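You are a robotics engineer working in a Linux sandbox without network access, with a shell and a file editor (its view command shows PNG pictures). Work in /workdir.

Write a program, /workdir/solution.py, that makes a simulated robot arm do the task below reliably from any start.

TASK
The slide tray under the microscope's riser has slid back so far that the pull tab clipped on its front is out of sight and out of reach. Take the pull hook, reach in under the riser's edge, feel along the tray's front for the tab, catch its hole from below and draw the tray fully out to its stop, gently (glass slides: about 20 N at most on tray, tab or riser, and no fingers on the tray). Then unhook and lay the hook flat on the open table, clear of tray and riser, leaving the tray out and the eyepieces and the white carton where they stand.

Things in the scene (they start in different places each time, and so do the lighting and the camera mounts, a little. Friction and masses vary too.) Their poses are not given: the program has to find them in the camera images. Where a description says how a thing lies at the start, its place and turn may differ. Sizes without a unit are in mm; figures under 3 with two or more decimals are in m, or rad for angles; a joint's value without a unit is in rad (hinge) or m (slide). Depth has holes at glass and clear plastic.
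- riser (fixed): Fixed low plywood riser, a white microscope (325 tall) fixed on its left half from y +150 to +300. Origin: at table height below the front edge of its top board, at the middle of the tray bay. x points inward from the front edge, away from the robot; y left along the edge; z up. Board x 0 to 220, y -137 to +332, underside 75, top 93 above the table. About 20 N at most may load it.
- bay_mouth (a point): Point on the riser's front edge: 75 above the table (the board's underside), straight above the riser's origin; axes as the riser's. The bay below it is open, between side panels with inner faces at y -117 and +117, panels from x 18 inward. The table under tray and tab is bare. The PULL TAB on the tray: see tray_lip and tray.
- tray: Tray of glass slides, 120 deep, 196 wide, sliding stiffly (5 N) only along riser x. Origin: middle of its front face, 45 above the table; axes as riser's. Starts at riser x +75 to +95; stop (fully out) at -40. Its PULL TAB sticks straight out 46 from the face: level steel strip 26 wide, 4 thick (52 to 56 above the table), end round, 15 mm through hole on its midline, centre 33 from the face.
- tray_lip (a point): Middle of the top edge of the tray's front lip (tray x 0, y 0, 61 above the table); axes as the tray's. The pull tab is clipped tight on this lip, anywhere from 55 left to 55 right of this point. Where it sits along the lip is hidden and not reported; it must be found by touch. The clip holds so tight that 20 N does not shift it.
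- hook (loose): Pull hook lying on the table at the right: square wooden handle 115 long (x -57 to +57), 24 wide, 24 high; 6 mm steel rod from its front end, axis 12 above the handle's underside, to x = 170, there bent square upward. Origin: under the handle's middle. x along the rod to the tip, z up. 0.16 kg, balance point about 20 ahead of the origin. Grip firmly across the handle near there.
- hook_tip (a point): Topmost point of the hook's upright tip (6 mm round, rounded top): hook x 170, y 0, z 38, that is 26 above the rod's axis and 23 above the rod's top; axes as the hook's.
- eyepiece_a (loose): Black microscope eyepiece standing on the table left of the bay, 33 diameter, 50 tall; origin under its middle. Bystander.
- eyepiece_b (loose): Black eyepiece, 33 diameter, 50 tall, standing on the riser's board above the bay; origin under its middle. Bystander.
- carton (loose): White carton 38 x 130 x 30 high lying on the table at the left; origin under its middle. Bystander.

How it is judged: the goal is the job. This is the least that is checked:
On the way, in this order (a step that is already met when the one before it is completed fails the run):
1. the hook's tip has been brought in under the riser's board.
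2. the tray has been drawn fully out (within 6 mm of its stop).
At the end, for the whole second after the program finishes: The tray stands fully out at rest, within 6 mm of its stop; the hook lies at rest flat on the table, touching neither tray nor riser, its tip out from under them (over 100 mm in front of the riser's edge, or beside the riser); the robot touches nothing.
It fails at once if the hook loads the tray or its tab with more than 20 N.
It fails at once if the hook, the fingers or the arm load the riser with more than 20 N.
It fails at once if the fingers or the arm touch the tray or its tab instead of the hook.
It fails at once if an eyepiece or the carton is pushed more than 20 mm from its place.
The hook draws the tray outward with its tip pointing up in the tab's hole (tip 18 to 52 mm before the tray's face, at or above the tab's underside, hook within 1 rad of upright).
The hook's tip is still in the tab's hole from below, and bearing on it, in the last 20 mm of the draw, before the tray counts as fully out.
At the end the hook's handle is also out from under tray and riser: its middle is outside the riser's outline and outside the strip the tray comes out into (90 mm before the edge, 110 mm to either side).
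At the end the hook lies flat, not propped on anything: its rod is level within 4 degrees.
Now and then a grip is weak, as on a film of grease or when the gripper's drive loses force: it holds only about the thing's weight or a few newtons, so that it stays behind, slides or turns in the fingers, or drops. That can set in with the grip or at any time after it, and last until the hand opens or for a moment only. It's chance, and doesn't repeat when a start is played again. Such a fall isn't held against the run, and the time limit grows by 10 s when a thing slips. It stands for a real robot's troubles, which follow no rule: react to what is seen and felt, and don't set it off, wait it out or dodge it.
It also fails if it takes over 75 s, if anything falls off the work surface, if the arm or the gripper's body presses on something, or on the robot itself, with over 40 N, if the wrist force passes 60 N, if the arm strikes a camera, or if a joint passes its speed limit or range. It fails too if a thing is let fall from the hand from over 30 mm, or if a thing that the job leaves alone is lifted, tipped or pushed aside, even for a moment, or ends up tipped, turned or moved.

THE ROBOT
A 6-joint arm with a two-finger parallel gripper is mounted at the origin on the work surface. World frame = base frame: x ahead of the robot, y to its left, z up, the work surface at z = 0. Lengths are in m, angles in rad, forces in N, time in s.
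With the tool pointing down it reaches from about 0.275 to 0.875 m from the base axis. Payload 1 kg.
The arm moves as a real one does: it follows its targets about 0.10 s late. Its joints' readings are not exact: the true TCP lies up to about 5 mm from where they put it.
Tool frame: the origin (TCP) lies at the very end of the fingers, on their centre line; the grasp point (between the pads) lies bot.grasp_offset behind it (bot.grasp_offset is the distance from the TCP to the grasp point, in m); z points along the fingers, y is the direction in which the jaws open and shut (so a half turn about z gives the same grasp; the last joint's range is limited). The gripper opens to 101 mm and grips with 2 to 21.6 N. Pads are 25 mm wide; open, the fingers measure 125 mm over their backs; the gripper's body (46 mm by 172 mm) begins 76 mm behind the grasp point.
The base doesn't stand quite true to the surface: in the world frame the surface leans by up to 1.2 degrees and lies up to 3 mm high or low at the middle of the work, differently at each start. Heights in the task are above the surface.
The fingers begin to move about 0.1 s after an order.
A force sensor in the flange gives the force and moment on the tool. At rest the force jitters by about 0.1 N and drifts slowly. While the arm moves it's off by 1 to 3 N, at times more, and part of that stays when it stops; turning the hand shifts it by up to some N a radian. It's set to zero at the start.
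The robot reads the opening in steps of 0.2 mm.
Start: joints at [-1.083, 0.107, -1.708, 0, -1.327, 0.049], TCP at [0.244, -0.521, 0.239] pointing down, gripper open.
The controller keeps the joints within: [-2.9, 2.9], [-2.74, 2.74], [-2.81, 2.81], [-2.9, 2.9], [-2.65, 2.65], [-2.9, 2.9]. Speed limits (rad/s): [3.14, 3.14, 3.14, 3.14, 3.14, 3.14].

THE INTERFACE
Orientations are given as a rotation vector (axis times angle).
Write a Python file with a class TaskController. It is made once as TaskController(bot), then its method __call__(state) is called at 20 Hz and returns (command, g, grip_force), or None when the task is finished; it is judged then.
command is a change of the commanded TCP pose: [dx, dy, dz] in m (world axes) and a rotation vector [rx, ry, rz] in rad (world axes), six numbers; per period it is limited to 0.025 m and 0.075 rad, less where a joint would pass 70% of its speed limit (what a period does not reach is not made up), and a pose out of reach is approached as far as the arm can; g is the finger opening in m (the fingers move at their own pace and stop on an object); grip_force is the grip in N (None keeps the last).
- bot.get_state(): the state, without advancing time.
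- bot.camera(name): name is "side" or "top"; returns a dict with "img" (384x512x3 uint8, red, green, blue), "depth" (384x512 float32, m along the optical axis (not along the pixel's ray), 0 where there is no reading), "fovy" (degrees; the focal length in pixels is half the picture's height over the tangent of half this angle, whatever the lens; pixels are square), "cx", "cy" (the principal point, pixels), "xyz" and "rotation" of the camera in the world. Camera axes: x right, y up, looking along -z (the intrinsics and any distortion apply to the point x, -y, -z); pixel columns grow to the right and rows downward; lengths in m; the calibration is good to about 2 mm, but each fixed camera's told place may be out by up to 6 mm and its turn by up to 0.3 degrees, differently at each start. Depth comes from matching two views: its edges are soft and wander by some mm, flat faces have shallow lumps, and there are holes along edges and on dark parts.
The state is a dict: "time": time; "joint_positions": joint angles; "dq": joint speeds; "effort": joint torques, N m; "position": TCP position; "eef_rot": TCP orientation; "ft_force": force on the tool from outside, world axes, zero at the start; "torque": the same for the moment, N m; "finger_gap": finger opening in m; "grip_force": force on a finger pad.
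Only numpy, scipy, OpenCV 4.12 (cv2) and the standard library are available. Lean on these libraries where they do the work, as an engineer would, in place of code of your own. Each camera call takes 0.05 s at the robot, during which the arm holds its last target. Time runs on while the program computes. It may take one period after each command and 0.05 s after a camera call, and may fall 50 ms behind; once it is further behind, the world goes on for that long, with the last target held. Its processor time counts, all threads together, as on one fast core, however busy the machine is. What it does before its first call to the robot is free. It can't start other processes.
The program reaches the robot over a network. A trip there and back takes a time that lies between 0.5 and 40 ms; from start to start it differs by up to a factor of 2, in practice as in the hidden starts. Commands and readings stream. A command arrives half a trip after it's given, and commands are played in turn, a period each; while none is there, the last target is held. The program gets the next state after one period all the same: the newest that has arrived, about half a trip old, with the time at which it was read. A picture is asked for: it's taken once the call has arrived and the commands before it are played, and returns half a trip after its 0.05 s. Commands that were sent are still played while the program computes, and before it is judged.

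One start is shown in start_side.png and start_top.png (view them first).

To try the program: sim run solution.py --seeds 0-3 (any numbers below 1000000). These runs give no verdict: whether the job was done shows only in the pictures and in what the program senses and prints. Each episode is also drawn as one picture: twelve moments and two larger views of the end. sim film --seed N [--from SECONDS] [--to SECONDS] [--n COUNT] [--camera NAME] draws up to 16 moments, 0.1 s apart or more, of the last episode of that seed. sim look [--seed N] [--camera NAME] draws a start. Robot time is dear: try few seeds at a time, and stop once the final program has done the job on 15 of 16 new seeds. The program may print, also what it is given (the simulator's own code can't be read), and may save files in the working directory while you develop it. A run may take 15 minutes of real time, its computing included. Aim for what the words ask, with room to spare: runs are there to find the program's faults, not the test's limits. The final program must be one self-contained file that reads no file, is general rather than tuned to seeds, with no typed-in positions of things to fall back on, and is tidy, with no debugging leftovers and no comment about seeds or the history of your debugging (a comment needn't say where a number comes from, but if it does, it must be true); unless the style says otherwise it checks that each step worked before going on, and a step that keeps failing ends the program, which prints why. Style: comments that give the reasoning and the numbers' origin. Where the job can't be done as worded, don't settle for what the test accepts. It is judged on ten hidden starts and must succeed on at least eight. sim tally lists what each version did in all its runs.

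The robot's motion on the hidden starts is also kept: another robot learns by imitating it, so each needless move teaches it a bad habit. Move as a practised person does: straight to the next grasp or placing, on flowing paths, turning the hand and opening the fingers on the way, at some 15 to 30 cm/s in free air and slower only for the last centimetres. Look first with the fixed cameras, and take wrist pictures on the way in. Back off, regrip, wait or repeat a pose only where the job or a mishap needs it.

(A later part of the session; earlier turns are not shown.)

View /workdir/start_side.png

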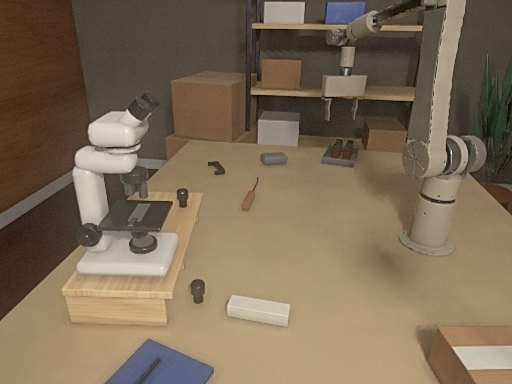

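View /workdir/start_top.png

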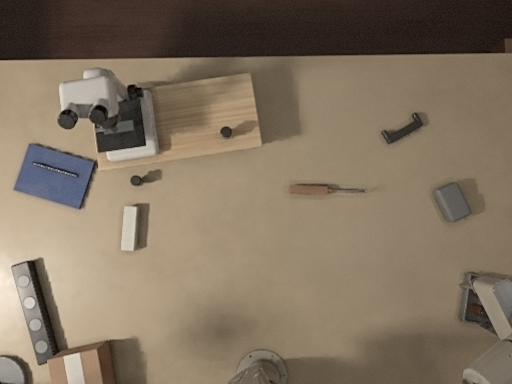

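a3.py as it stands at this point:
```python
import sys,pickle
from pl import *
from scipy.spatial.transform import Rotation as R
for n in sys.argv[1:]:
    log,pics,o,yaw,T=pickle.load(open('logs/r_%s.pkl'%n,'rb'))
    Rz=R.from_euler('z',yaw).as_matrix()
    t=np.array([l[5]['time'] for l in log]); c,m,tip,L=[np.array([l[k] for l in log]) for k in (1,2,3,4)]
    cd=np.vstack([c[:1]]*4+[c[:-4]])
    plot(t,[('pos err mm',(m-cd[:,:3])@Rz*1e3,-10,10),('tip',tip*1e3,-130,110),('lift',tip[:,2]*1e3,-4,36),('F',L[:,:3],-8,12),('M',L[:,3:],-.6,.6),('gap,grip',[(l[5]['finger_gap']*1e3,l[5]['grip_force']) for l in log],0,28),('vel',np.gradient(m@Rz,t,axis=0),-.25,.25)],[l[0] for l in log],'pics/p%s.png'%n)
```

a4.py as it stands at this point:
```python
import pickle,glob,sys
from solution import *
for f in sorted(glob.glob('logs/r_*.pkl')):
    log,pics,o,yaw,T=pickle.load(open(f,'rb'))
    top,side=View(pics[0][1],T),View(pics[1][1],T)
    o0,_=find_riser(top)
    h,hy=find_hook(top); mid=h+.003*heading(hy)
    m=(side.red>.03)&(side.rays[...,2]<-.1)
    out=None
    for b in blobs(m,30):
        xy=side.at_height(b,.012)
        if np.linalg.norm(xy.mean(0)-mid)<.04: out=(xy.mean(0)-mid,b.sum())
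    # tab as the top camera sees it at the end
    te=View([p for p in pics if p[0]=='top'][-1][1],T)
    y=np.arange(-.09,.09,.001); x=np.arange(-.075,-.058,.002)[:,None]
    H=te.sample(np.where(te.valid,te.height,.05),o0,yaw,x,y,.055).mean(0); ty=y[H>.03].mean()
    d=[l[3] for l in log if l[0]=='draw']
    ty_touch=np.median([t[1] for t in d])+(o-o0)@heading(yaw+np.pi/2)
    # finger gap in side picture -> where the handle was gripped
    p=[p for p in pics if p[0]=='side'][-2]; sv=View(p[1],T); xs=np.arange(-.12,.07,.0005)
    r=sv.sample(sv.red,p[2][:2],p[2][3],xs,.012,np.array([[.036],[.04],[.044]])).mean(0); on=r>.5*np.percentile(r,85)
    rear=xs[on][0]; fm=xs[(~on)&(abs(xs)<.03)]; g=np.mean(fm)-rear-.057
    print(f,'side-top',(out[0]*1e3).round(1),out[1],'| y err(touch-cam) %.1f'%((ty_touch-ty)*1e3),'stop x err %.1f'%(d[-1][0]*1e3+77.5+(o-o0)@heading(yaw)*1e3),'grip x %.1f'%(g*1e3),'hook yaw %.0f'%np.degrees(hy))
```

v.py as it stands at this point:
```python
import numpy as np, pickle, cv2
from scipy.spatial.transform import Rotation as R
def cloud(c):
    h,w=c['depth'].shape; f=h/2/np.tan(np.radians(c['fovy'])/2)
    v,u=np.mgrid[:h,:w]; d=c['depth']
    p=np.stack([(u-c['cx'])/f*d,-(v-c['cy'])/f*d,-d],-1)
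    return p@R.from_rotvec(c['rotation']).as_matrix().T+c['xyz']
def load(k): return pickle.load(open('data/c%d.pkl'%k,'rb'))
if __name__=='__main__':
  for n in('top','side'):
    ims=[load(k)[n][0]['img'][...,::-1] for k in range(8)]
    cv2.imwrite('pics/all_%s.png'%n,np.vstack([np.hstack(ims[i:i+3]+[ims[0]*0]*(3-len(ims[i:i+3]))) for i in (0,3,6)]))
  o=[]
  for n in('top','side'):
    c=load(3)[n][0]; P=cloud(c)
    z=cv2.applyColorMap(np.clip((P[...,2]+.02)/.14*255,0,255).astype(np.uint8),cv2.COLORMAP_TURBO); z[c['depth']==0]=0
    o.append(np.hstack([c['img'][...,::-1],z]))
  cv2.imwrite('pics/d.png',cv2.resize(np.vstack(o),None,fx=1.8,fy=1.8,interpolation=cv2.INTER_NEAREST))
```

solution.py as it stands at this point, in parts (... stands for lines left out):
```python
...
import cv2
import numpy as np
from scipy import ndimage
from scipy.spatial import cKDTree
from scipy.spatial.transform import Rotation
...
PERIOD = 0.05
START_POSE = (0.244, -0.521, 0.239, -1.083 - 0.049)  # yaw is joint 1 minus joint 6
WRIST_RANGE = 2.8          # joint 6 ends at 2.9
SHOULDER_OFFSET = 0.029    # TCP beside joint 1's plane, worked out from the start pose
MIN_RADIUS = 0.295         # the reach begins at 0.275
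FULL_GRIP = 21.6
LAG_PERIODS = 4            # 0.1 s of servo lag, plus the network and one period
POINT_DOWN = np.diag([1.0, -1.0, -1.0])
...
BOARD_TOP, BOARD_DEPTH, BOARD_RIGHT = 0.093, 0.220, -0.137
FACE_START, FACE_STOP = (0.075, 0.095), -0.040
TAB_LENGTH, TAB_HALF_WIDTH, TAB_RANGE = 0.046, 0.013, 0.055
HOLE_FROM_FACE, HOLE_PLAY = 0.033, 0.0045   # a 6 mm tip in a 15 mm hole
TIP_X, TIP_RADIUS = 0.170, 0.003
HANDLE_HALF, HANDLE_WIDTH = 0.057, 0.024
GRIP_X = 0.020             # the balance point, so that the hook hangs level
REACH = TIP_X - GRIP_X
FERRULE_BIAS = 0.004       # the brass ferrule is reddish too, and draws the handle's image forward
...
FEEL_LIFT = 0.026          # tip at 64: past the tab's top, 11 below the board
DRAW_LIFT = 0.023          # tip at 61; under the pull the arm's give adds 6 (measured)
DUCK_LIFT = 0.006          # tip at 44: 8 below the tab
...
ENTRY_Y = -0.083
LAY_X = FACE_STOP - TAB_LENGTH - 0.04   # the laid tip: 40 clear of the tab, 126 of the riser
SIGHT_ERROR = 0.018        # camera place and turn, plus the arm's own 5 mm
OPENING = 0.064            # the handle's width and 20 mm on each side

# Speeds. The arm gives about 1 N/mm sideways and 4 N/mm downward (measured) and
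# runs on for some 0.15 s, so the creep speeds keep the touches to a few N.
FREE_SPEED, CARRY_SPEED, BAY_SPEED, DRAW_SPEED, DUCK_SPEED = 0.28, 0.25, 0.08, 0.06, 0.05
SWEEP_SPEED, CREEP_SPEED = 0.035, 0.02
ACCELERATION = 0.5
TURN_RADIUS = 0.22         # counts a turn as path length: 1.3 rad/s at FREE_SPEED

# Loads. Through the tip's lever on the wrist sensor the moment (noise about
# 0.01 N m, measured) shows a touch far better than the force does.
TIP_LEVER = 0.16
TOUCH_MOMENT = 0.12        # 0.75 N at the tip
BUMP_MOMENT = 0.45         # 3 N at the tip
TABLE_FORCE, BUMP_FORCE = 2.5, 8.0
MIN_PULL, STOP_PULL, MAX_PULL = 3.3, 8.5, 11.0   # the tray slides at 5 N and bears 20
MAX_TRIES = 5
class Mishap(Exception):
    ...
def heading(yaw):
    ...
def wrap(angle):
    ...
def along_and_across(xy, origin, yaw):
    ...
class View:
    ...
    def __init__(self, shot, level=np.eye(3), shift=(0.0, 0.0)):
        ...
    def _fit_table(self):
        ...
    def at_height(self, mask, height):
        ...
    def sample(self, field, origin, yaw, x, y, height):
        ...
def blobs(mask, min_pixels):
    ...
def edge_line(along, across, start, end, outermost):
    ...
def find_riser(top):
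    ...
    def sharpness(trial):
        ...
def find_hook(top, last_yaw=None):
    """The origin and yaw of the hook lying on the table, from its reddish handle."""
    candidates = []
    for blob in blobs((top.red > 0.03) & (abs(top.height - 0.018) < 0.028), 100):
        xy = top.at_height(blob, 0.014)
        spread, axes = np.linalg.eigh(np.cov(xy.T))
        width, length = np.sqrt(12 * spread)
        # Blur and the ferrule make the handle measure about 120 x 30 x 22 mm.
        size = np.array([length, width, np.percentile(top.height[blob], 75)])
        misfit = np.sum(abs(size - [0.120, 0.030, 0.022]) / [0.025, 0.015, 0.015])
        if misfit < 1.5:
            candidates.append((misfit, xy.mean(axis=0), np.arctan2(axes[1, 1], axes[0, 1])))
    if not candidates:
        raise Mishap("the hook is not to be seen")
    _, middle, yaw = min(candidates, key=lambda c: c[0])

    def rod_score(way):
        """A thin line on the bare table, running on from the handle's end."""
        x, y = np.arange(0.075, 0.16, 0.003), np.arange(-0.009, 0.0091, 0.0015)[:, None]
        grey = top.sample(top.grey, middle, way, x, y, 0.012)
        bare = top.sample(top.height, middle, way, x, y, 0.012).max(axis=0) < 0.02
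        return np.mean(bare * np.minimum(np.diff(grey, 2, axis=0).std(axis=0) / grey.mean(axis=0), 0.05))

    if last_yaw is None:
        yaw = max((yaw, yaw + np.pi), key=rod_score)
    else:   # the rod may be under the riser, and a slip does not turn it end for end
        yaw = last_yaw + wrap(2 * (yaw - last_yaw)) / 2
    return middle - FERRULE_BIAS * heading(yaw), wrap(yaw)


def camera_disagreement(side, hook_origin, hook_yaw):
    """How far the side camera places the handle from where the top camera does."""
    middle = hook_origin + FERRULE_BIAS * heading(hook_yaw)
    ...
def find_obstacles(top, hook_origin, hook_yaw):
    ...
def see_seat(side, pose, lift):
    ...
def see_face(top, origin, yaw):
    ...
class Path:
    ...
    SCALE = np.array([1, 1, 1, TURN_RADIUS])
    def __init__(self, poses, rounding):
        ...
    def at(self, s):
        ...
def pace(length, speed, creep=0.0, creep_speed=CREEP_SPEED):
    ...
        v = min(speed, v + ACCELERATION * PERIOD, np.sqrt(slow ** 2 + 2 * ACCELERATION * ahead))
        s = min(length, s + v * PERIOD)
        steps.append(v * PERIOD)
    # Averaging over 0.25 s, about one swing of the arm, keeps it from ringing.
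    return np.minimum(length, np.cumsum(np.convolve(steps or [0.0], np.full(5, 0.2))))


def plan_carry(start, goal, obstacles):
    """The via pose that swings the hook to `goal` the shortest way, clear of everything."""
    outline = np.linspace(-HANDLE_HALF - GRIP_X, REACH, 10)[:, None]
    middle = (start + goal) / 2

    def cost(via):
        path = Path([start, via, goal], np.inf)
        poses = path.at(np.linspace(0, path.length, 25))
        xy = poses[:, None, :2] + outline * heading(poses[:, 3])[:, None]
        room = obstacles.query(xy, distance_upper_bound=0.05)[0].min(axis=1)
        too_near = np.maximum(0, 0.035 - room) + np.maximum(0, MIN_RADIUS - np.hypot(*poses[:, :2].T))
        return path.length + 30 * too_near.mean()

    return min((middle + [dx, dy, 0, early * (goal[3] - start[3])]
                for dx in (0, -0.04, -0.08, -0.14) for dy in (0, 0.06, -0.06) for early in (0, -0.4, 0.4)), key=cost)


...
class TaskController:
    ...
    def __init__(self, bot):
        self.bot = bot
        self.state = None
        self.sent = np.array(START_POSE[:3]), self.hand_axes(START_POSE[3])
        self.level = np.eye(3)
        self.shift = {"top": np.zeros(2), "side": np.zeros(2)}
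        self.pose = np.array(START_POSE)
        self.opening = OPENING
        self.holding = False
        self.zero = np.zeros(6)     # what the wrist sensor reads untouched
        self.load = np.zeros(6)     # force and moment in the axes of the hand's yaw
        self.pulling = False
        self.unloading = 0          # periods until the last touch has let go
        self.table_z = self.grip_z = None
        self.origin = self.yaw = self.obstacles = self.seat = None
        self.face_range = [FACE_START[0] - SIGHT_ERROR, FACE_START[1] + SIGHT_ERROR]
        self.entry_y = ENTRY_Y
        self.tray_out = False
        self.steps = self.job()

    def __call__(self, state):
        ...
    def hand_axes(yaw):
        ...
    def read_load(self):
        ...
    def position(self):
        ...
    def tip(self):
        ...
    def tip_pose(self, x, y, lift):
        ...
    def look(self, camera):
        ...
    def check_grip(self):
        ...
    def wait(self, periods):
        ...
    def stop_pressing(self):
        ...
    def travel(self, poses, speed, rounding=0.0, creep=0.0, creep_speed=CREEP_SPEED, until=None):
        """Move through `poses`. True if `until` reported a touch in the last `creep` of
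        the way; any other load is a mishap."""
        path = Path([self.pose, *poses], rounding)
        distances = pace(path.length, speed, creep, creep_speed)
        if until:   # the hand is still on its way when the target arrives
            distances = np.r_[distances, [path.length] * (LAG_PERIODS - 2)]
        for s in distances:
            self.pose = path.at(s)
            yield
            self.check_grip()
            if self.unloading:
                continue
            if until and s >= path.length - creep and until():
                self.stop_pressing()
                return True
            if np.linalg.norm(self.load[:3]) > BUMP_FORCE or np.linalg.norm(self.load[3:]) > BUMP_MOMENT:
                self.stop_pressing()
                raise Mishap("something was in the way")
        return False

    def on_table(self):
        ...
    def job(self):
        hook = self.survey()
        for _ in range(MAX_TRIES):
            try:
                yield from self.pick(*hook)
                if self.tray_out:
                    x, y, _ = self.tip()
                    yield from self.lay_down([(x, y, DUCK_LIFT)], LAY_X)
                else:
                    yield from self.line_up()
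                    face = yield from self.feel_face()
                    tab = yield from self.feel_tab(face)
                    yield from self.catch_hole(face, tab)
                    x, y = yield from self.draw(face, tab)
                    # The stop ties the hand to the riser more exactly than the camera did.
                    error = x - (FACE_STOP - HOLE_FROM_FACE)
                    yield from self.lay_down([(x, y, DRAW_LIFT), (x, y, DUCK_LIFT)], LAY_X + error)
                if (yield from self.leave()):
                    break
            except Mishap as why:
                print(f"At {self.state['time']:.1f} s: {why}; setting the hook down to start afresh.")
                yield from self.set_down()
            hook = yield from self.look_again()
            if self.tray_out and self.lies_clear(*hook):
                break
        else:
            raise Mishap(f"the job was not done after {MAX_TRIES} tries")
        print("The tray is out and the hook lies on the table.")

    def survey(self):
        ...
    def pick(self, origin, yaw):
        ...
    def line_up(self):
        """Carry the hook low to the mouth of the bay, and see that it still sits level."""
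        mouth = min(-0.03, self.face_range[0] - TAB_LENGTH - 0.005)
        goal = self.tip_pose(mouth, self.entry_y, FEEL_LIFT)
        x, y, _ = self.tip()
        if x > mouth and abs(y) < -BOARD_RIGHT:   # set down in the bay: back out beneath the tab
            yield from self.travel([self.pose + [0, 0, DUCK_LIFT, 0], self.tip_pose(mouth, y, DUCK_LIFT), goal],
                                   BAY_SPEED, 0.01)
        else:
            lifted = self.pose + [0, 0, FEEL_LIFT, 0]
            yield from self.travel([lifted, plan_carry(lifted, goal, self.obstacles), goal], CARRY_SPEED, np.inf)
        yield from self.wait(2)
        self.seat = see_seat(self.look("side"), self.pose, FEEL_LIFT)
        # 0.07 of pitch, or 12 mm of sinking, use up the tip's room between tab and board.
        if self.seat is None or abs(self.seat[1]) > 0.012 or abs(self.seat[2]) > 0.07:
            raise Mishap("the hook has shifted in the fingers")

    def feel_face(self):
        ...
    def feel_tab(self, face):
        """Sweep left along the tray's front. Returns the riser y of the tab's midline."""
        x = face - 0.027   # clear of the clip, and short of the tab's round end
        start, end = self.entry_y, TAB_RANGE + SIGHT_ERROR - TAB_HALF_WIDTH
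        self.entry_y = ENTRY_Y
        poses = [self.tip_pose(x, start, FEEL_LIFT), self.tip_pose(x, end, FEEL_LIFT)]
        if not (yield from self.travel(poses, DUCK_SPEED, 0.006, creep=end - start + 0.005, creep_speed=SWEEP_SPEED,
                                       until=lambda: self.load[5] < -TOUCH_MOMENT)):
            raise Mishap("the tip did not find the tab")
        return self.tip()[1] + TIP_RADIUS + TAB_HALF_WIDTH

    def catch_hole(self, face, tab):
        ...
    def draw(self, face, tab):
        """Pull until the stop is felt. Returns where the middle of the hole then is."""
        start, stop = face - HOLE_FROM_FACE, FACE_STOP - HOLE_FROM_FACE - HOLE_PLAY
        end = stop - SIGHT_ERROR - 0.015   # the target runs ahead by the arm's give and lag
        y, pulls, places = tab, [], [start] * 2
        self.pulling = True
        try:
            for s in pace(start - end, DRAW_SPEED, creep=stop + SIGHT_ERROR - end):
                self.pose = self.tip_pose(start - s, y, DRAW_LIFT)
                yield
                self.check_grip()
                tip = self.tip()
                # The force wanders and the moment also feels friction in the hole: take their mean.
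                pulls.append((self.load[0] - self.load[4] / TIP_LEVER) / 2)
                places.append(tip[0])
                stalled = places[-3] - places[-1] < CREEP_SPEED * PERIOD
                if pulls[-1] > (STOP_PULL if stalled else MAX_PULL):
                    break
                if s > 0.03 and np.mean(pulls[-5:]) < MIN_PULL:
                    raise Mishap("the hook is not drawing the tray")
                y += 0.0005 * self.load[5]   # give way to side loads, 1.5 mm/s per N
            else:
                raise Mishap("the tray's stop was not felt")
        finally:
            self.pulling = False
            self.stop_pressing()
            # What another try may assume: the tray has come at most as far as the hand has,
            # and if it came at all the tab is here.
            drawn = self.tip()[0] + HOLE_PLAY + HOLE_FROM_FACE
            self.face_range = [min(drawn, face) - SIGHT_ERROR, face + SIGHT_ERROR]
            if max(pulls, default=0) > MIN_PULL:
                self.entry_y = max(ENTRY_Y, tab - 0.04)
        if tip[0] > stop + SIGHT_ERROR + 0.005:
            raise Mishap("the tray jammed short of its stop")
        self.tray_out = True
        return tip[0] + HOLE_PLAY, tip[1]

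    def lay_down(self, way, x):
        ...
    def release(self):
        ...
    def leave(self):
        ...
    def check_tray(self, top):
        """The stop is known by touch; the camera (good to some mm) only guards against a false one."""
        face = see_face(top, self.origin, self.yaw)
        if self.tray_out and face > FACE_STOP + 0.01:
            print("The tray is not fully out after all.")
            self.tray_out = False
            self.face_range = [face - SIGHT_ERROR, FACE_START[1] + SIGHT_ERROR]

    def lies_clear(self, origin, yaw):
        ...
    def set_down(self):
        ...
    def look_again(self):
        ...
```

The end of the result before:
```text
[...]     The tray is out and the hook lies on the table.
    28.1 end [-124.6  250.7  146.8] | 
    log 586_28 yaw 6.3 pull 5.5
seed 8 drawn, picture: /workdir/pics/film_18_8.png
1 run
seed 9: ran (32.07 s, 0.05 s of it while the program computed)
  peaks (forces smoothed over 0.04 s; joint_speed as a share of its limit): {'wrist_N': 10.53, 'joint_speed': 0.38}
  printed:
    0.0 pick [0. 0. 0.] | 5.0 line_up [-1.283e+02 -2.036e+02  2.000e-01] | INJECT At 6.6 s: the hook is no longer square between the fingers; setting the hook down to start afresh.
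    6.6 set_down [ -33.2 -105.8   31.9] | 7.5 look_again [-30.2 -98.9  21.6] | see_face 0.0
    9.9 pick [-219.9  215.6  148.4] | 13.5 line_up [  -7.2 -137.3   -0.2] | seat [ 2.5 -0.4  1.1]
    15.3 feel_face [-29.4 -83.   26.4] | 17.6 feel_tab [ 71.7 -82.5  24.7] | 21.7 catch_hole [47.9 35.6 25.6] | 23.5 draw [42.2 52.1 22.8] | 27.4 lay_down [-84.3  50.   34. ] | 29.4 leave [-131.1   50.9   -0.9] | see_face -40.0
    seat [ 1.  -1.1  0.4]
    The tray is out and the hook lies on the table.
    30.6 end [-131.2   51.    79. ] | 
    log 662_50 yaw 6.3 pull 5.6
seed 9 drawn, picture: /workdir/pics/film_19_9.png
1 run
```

```bash
cd /workdir; python3 a3.py 608_47 662_50 586_28; python3 a4.py 2>&1 | tail -9
```

View /workdir/pics/p608_47.png

View /workdir/pics/p662_50.png

View /workdir/pics/film_19_9.png

```text
logs/r_586_28.pkl side-top [-4.2 -0.2] 177 | y err(touch-cam) 3.6 stop x err -0.5 grip x 22.3 hook yaw -64
logs/r_598_-76.pkl side-top [ 5.4 12.7] 168 | y err(touch-cam) 5.5 stop x err -13.3 grip x 23.3 hook yaw 70
logs/r_608_47.pkl side-top [ 5.4 -5.3] 255 | y err(touch-cam) 0.1 stop x err 1.2 grip x 24.5 hook yaw -32
logs/r_615_43.pkl side-top [7.2 4.9] 275 | y err(touch-cam) -2.3 stop x err 6.7 grip x 29.8 hook yaw -131
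logs/r_618_5.pkl side-top [1.3 9.1] 157 | y err(touch-cam) 9.3 stop x err -6.7 grip x 16.5 hook yaw 69
logs/r_619_5.pkl side-top [-0.1 -1.9] 267 | y err(touch-cam) 6.1 stop x err 3.1 grip x 22.5 hook yaw -5
logs/r_630_117.pkl side-top [  2.3 -14. ] 121 | y err(touch-cam) -10.3 stop x err 5.4 grip x 25.3 hook yaw 107
logs/r_662_50.pkl side-top [ 0.9 -6. ] 116 | y err(touch-cam) 1.2 stop x err -6.7 grip x 27.5 hook yaw 87
```

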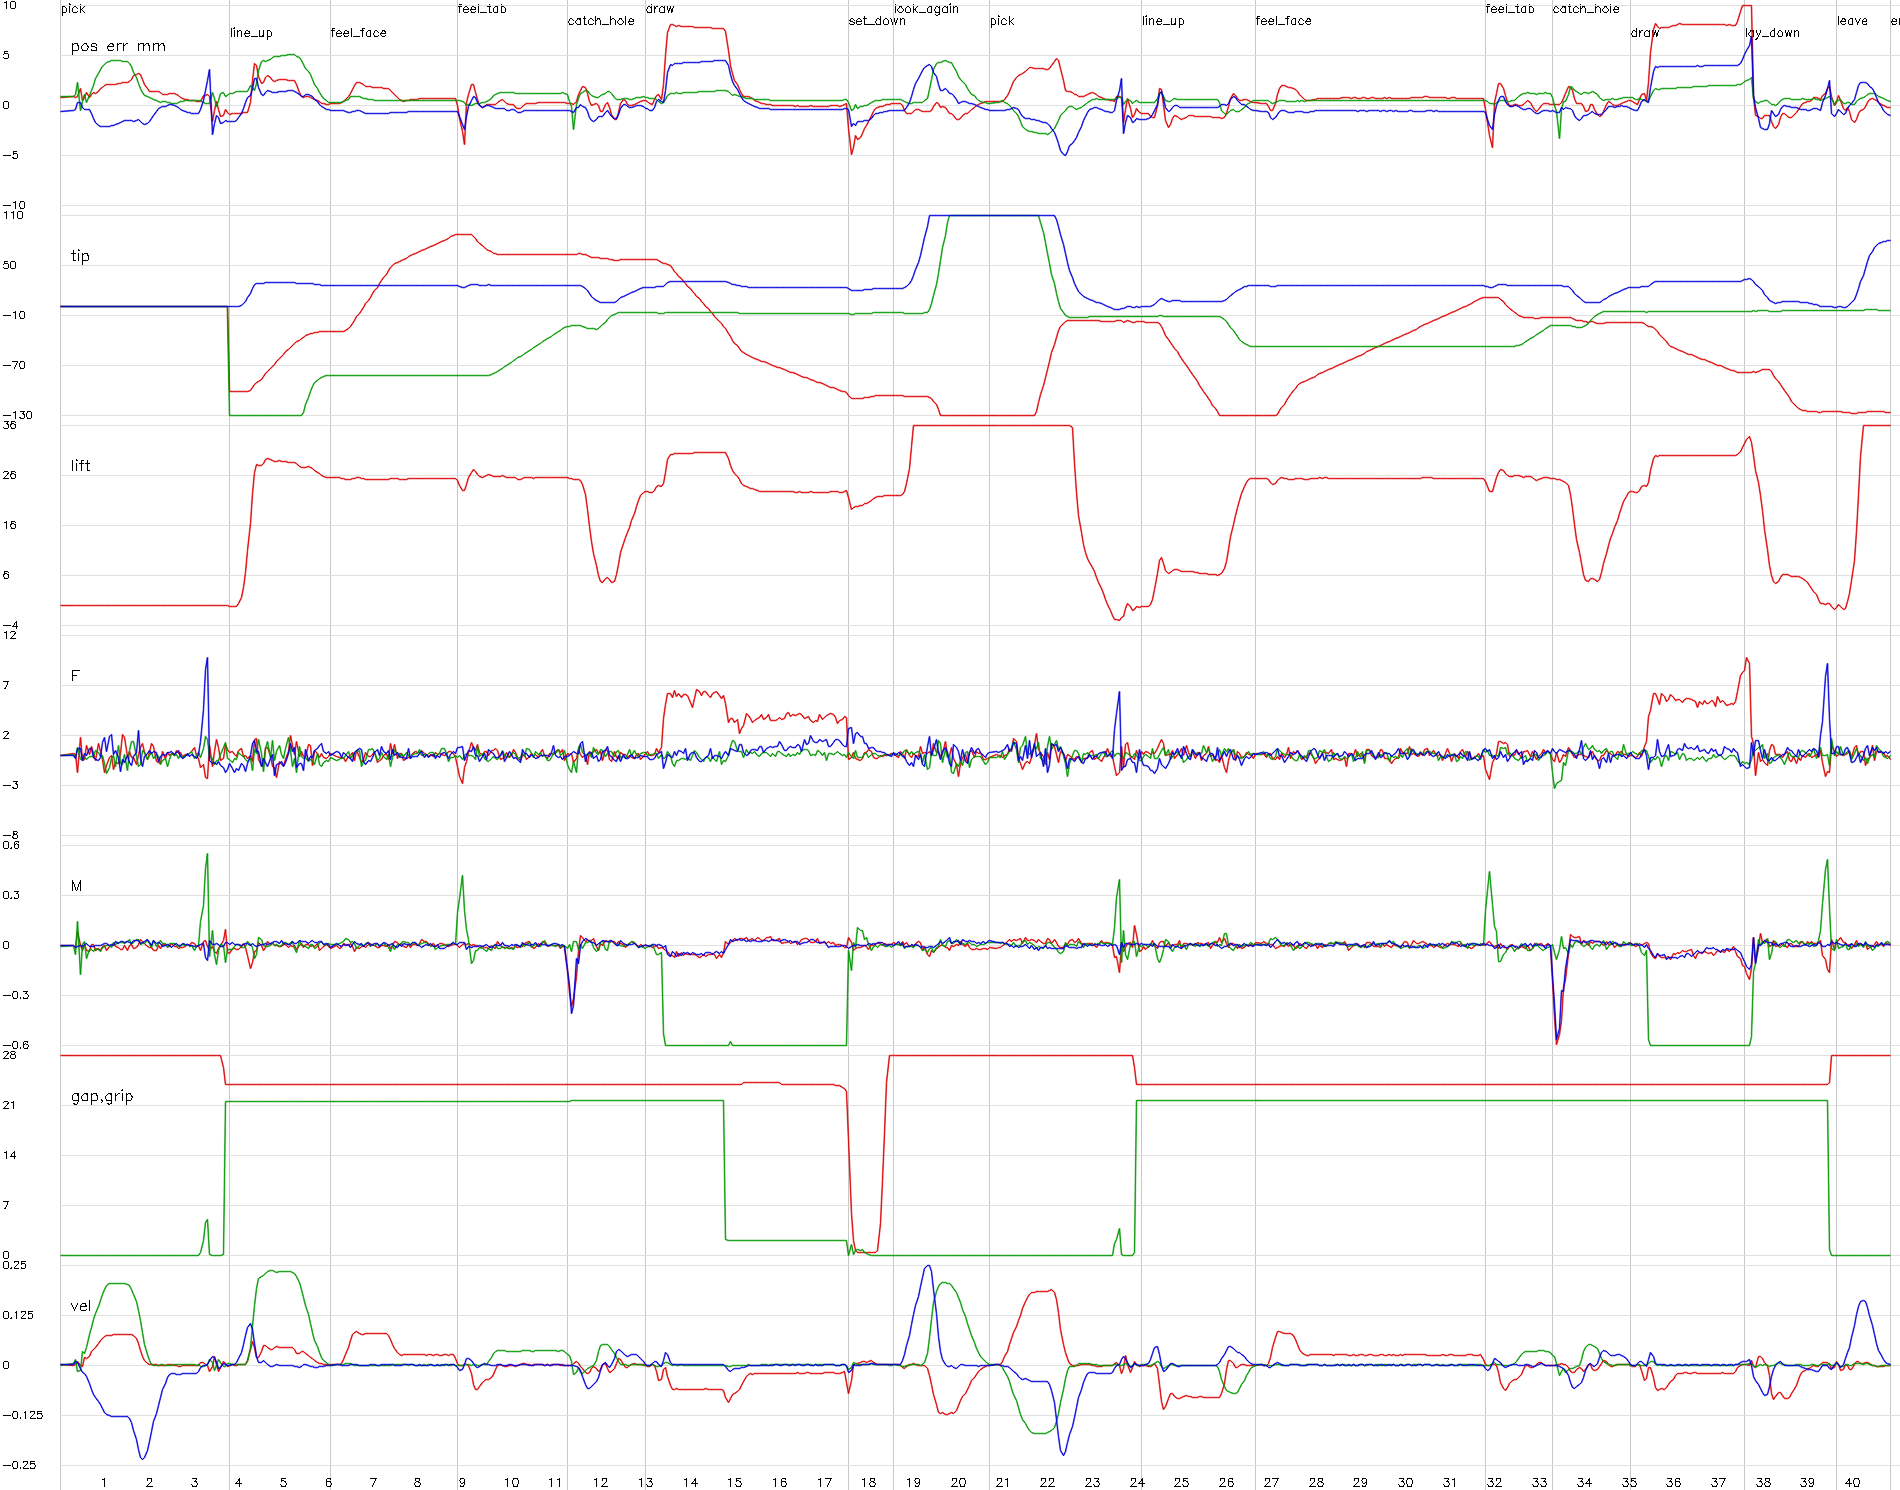

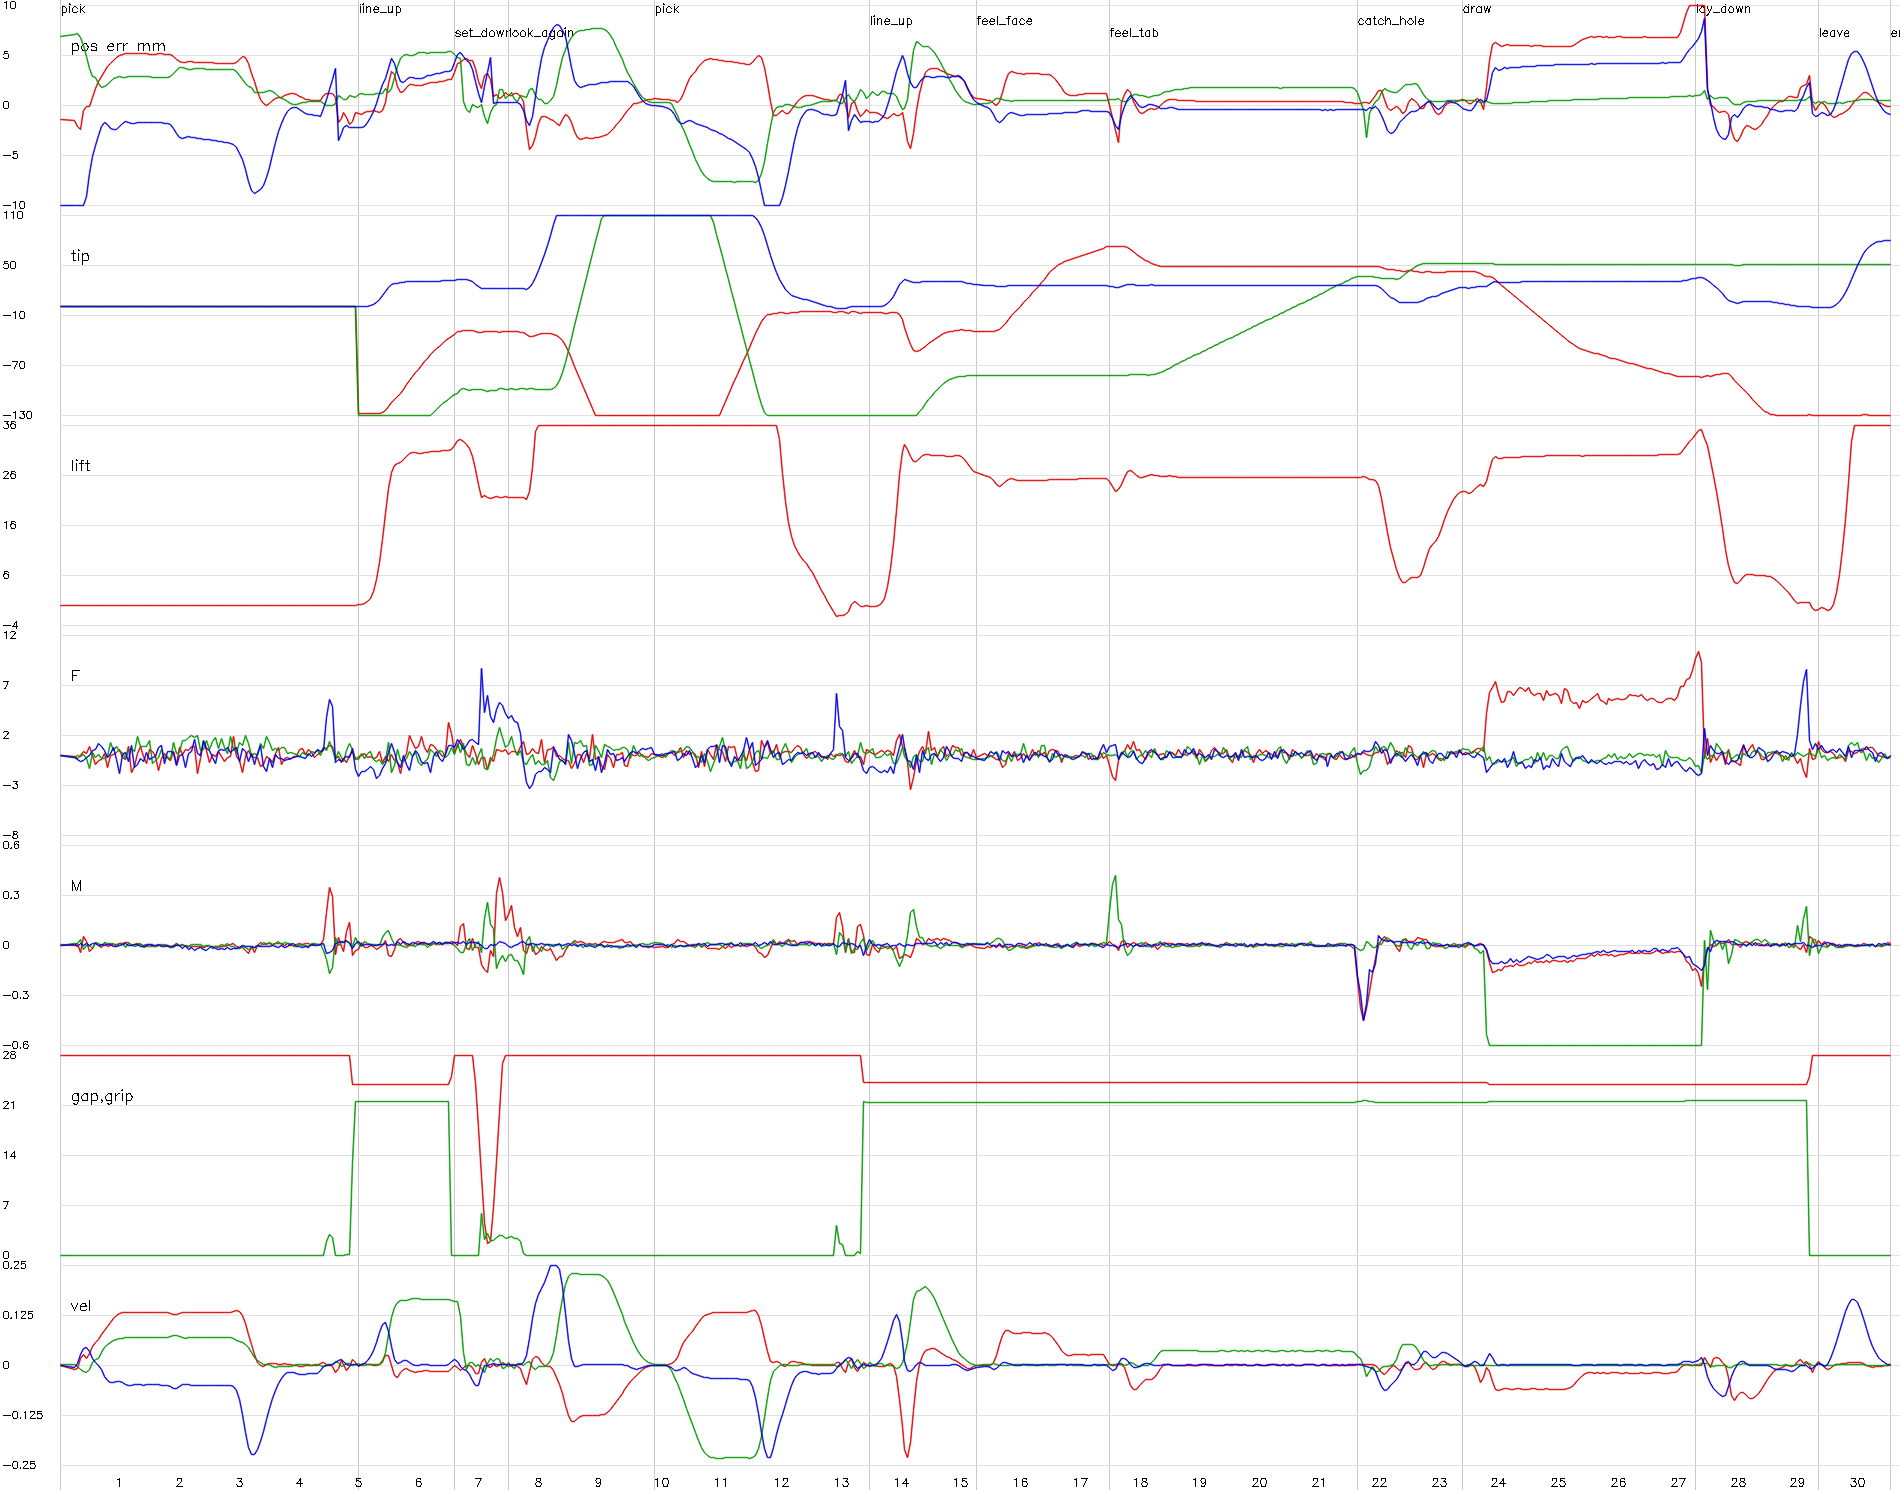

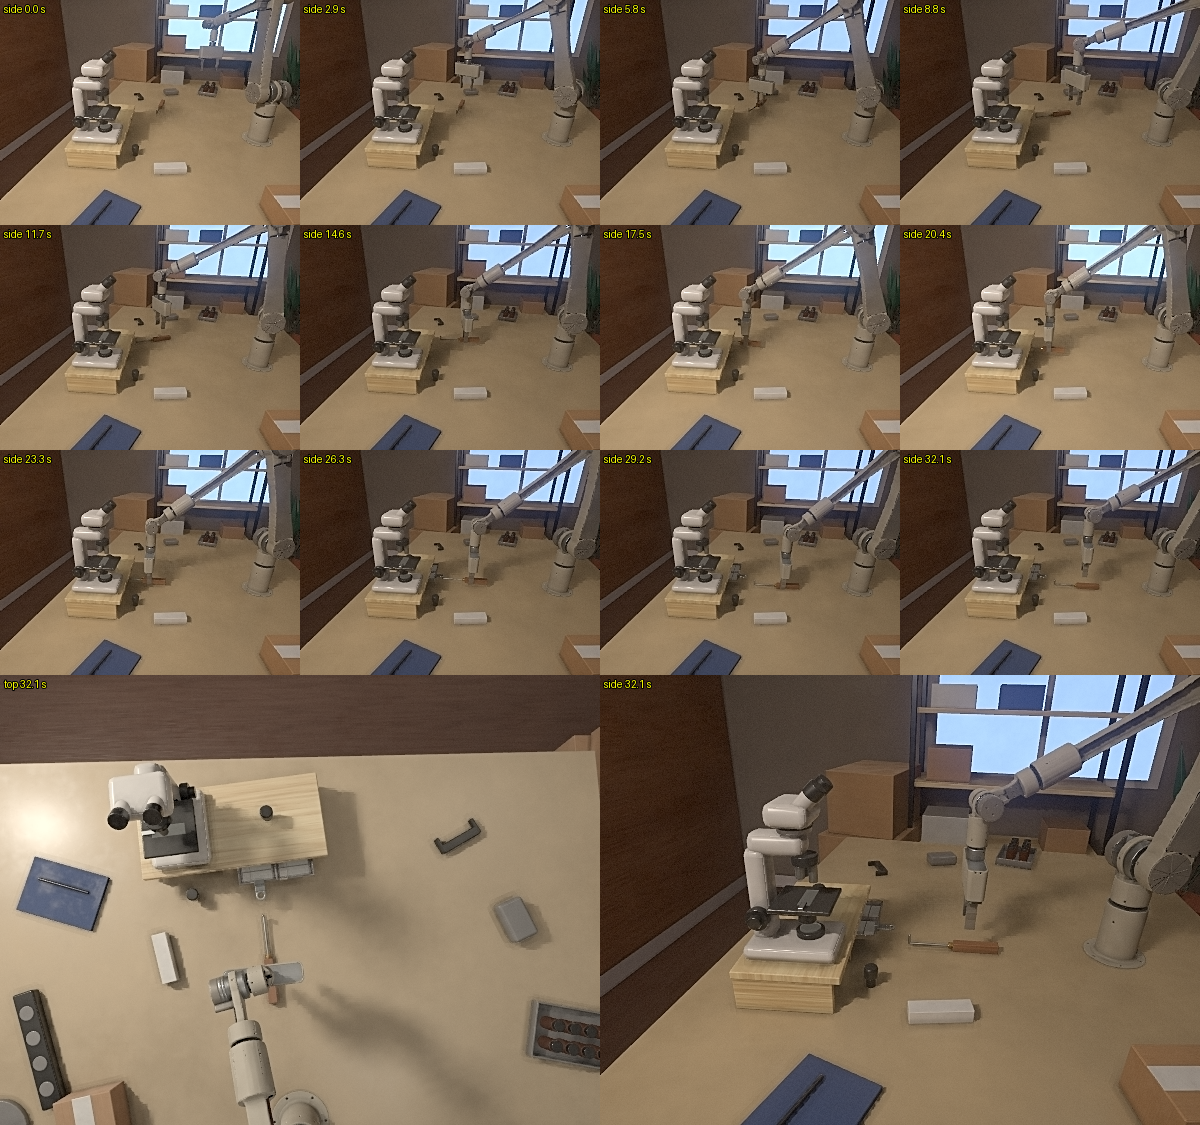

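```bash
cd /workdir; python3 - <<'E'
s=open('solution.py').read()
def rep(a,b):
    global s
    assert s.count(a)==1,a
    s=s.replace(a,b)
a=s.index('\ndef pace('); b=s.index('\ndef plan_carry')
s=s[:a]+'''    def pace(self, speed, creep=0.0, creep_speed=CREEP_SPEED):
        """The distance covered after each period: slower in bends and over the last `creep`."""
        s, step = np.linspace(0, self.length + 1e-6, int(self.length / 0.001) + 3, retstep=True)
        bend = np.linalg.norm(np.diff(self.at(s) * self.SCALE, 2, axis=0), axis=1) / step ** 2
        limit = np.minimum(speed, np.sqrt(BEND_ACCELERATION / (np.pad(bend, 1) + 1e-9)))
        limit[s > self.length - creep] = creep_speed
        limit[[0, -1]] = 0.01
        # The square of the speed may change by no more than 2 a per metre, either way.
        gain = 2 * ACCELERATION * s
        v = np.sqrt(np.minimum(np.minimum.accumulate(limit ** 2 - gain) + gain,
                               np.minimum.accumulate((limit ** 2 + gain)[::-1])[::-1] - gain))
        time = np.r_[0, np.cumsum(2 * step / (v[1:] + v[:-1]))]
        steps = np.diff(np.interp(np.arange(0, time[-1] + PERIOD, PERIOD), time, s))
        # Averaging over 0.25 s, about one swing of the arm, keeps it from ringing.
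        return np.cumsum(np.convolve(steps, np.full(5, 0.2)))

'''+s[b:]
rep('ACCELERATION = 0.5\n','ACCELERATION, BEND_ACCELERATION = 0.5, 1.0\n')
rep('pace(path.length, speed, creep, creep_speed)','path.pace(speed, creep, creep_speed)')
rep('''            for s in pace(start - end, DRAW_SPEED, creep=stop + SIGHT_ERROR - end):''','''            for s in line.pace(DRAW_SPEED, creep=stop + SIGHT_ERROR - end):''')
rep('''        y, pulls, places =''','''        line = Path([self.tip_pose(x, tab, DRAW_LIFT) for x in (start, end)], 0.0)
        y, pulls, places =''')
rep('''                if s > 0.03 and np.mean(pulls[-5:]) < MIN_PULL:
''','''                # After 30 mm the slack is long taken up. A pull that is missing, or that
                # sags, means that the tip is not in the hole or the handle is sliding.
                if s > 0.03 and np.mean(pulls[-5:]) < max(MIN_PULL, 0.75 * np.median(pulls)):
''')
rep('''        return self.tip()[1] + TIP_RADIUS + TAB_HALF_WIDTH''','''        # The hook has sprung by about 1 mm when the touch is noticed (measured).
        return self.tip()[1] - 0.001 + TIP_RADIUS + TAB_HALF_WIDTH''')
rep('''                    x, y, _ = self.tip()
                    yield from self.lay_down([(x''','''                    x, y, _ = self.tip()
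                    self.seat = see_seat(self.look("side"), self.pose, 0.0)
                    yield from self.lay_down([(x''')
rep('''        # 0.07 of pitch, or 12 mm of sinking, use up the tip's room between tab and board.
        if self.seat is None or abs(self.seat[1]) > 0.012 or abs(self.seat[2]) > 0.07:''','''        # 12 mm of sinking, or 0.07 of pitch, use up the tip's room between tab and board.
        if self.seat is None or np.any(abs(self.seat) > [SIGHT_ERROR + 0.006, 0.012, 0.07]):''')
rep('''            self.tray_out = False
            self.face_range = [face - SIGHT_ERROR, FACE_START[1] + SIGHT_ERROR]
''','''            self.tray_out = False
        self.face_range[0] = max(self.face_range[0], face - SIGHT_ERROR)
''')
rep('''    if last_yaw is None:
        yaw = max((yaw, yaw + np.pi), key=rod_score)
    else:   # the rod may be under the riser, and a slip does not turn it end for end
        yaw = last_yaw + wrap(2 * (yaw - last_yaw)) / 2
''','''    # After a slip the rod may be hidden under the riser; the way it last pointed then decides.
    yaw = max((yaw, yaw + np.pi),
              key=lambda way: rod_score(way) + (0 if last_yaw is None else 0.008 * np.cos(way - last_yaw)))
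''')
open('solution.py','w').write(s)
import glob,pickle,numpy as np
from v import load
exec(s.replace("    # After a slip the rod","    print('%.4f %.4f'%tuple(sorted([rod_score(yaw),rod_score(yaw+np.pi)])),end=' | ')\n    # After a slip the rod"))
for k in range(8): find_hook(View(load(k)['top'][0]))
for f in glob.glob('logs/r_*'):
    log,pics,o,yaw,T=pickle.load(open(f,'rb')); print('\n',f,end=' ')
    for p in pics:
        if p[0]=='top':
            try: print(round(np.degrees(find_hook(View(p[1],T))[1])),end='   ')
            except Mishap: print('-',end=' ')
    p=np.array([(l[4][0]-l[4][4]/.16)/2 for l in log if l[0]=='draw']); print('pull',np.percentile(p,[30,50,85]).round(1),end='')
P=Path([[0,0,0,0],[0,0,.026,0],[.1,.2,.026,1]],np.inf); print(); print((np.diff(P.pace(.25))*20).round(2)); print(Path([[0,0,0,0],[0,0,0,0]],0).pace(.1,1.,.03))
E
```

```text
0.0019 0.0468 | 0.0071 0.0403 | 0.0101 0.0388 | 0.0047 0.0500 | 0.0043 0.0400 | 0.0074 0.0466 | 0.0064 0.0500 | 0.0046 0.0500 | 
 logs/r_608_47.pkl 0.0065 0.0500 | -32   0.0057 0.0397 | -5   - pull [4.  4.3 6.1]
 logs/r_619_5.pkl 0.0073 0.0465 | -5   0.0058 0.0140 | -3   - pull [5.1 5.2 5.8]
 logs/r_618_5.pkl 0.0071 0.0402 | 69   - pull [5.9 6.1 6.7]
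 logs/r_662_50.pkl 0.0063 0.0425 | 87   0.0059 0.0487 | 32   - pull [5.1 5.3 6. ]
 logs/r_630_117.pkl 0.0019 0.0467 | 107   0.0033 0.0434 | 104   - pull [5.6 6.1 6.6]
 logs/r_598_-76.pkl 0.0102 0.0388 | 70   0.0051 0.0207 | -169   pull [5.4 5.6 6.5]
 logs/r_586_28.pkl 0.0055 0.0494 | -64   0.0052 0.0500 | 5   - 0.0044 0.0500 | 5   pull [5.2 5.4 6. ]
 logs/r_615_43.pkl 0.0043 0.0400 | -131   0.0000 0.0032 | 9   pull [5.7 6.1 6.6]
[0.01 0.03 0.04 0.05 0.06 0.06 0.07 0.07 0.09 0.11 0.13 0.15 0.17 0.2
 0.21 0.23 0.24 0.25 0.25 0.25 0.25 0.25 0.25 0.25 0.25 0.25 0.25 0.25
 0.25 0.24 0.24 0.22 0.2  0.18 0.15 0.13 0.1  0.08 0.05 0.03 0.02 0.01
 0.  ]
[2.e-07 4.e-07 6.e-07 8.e-07 1.e-06]
```

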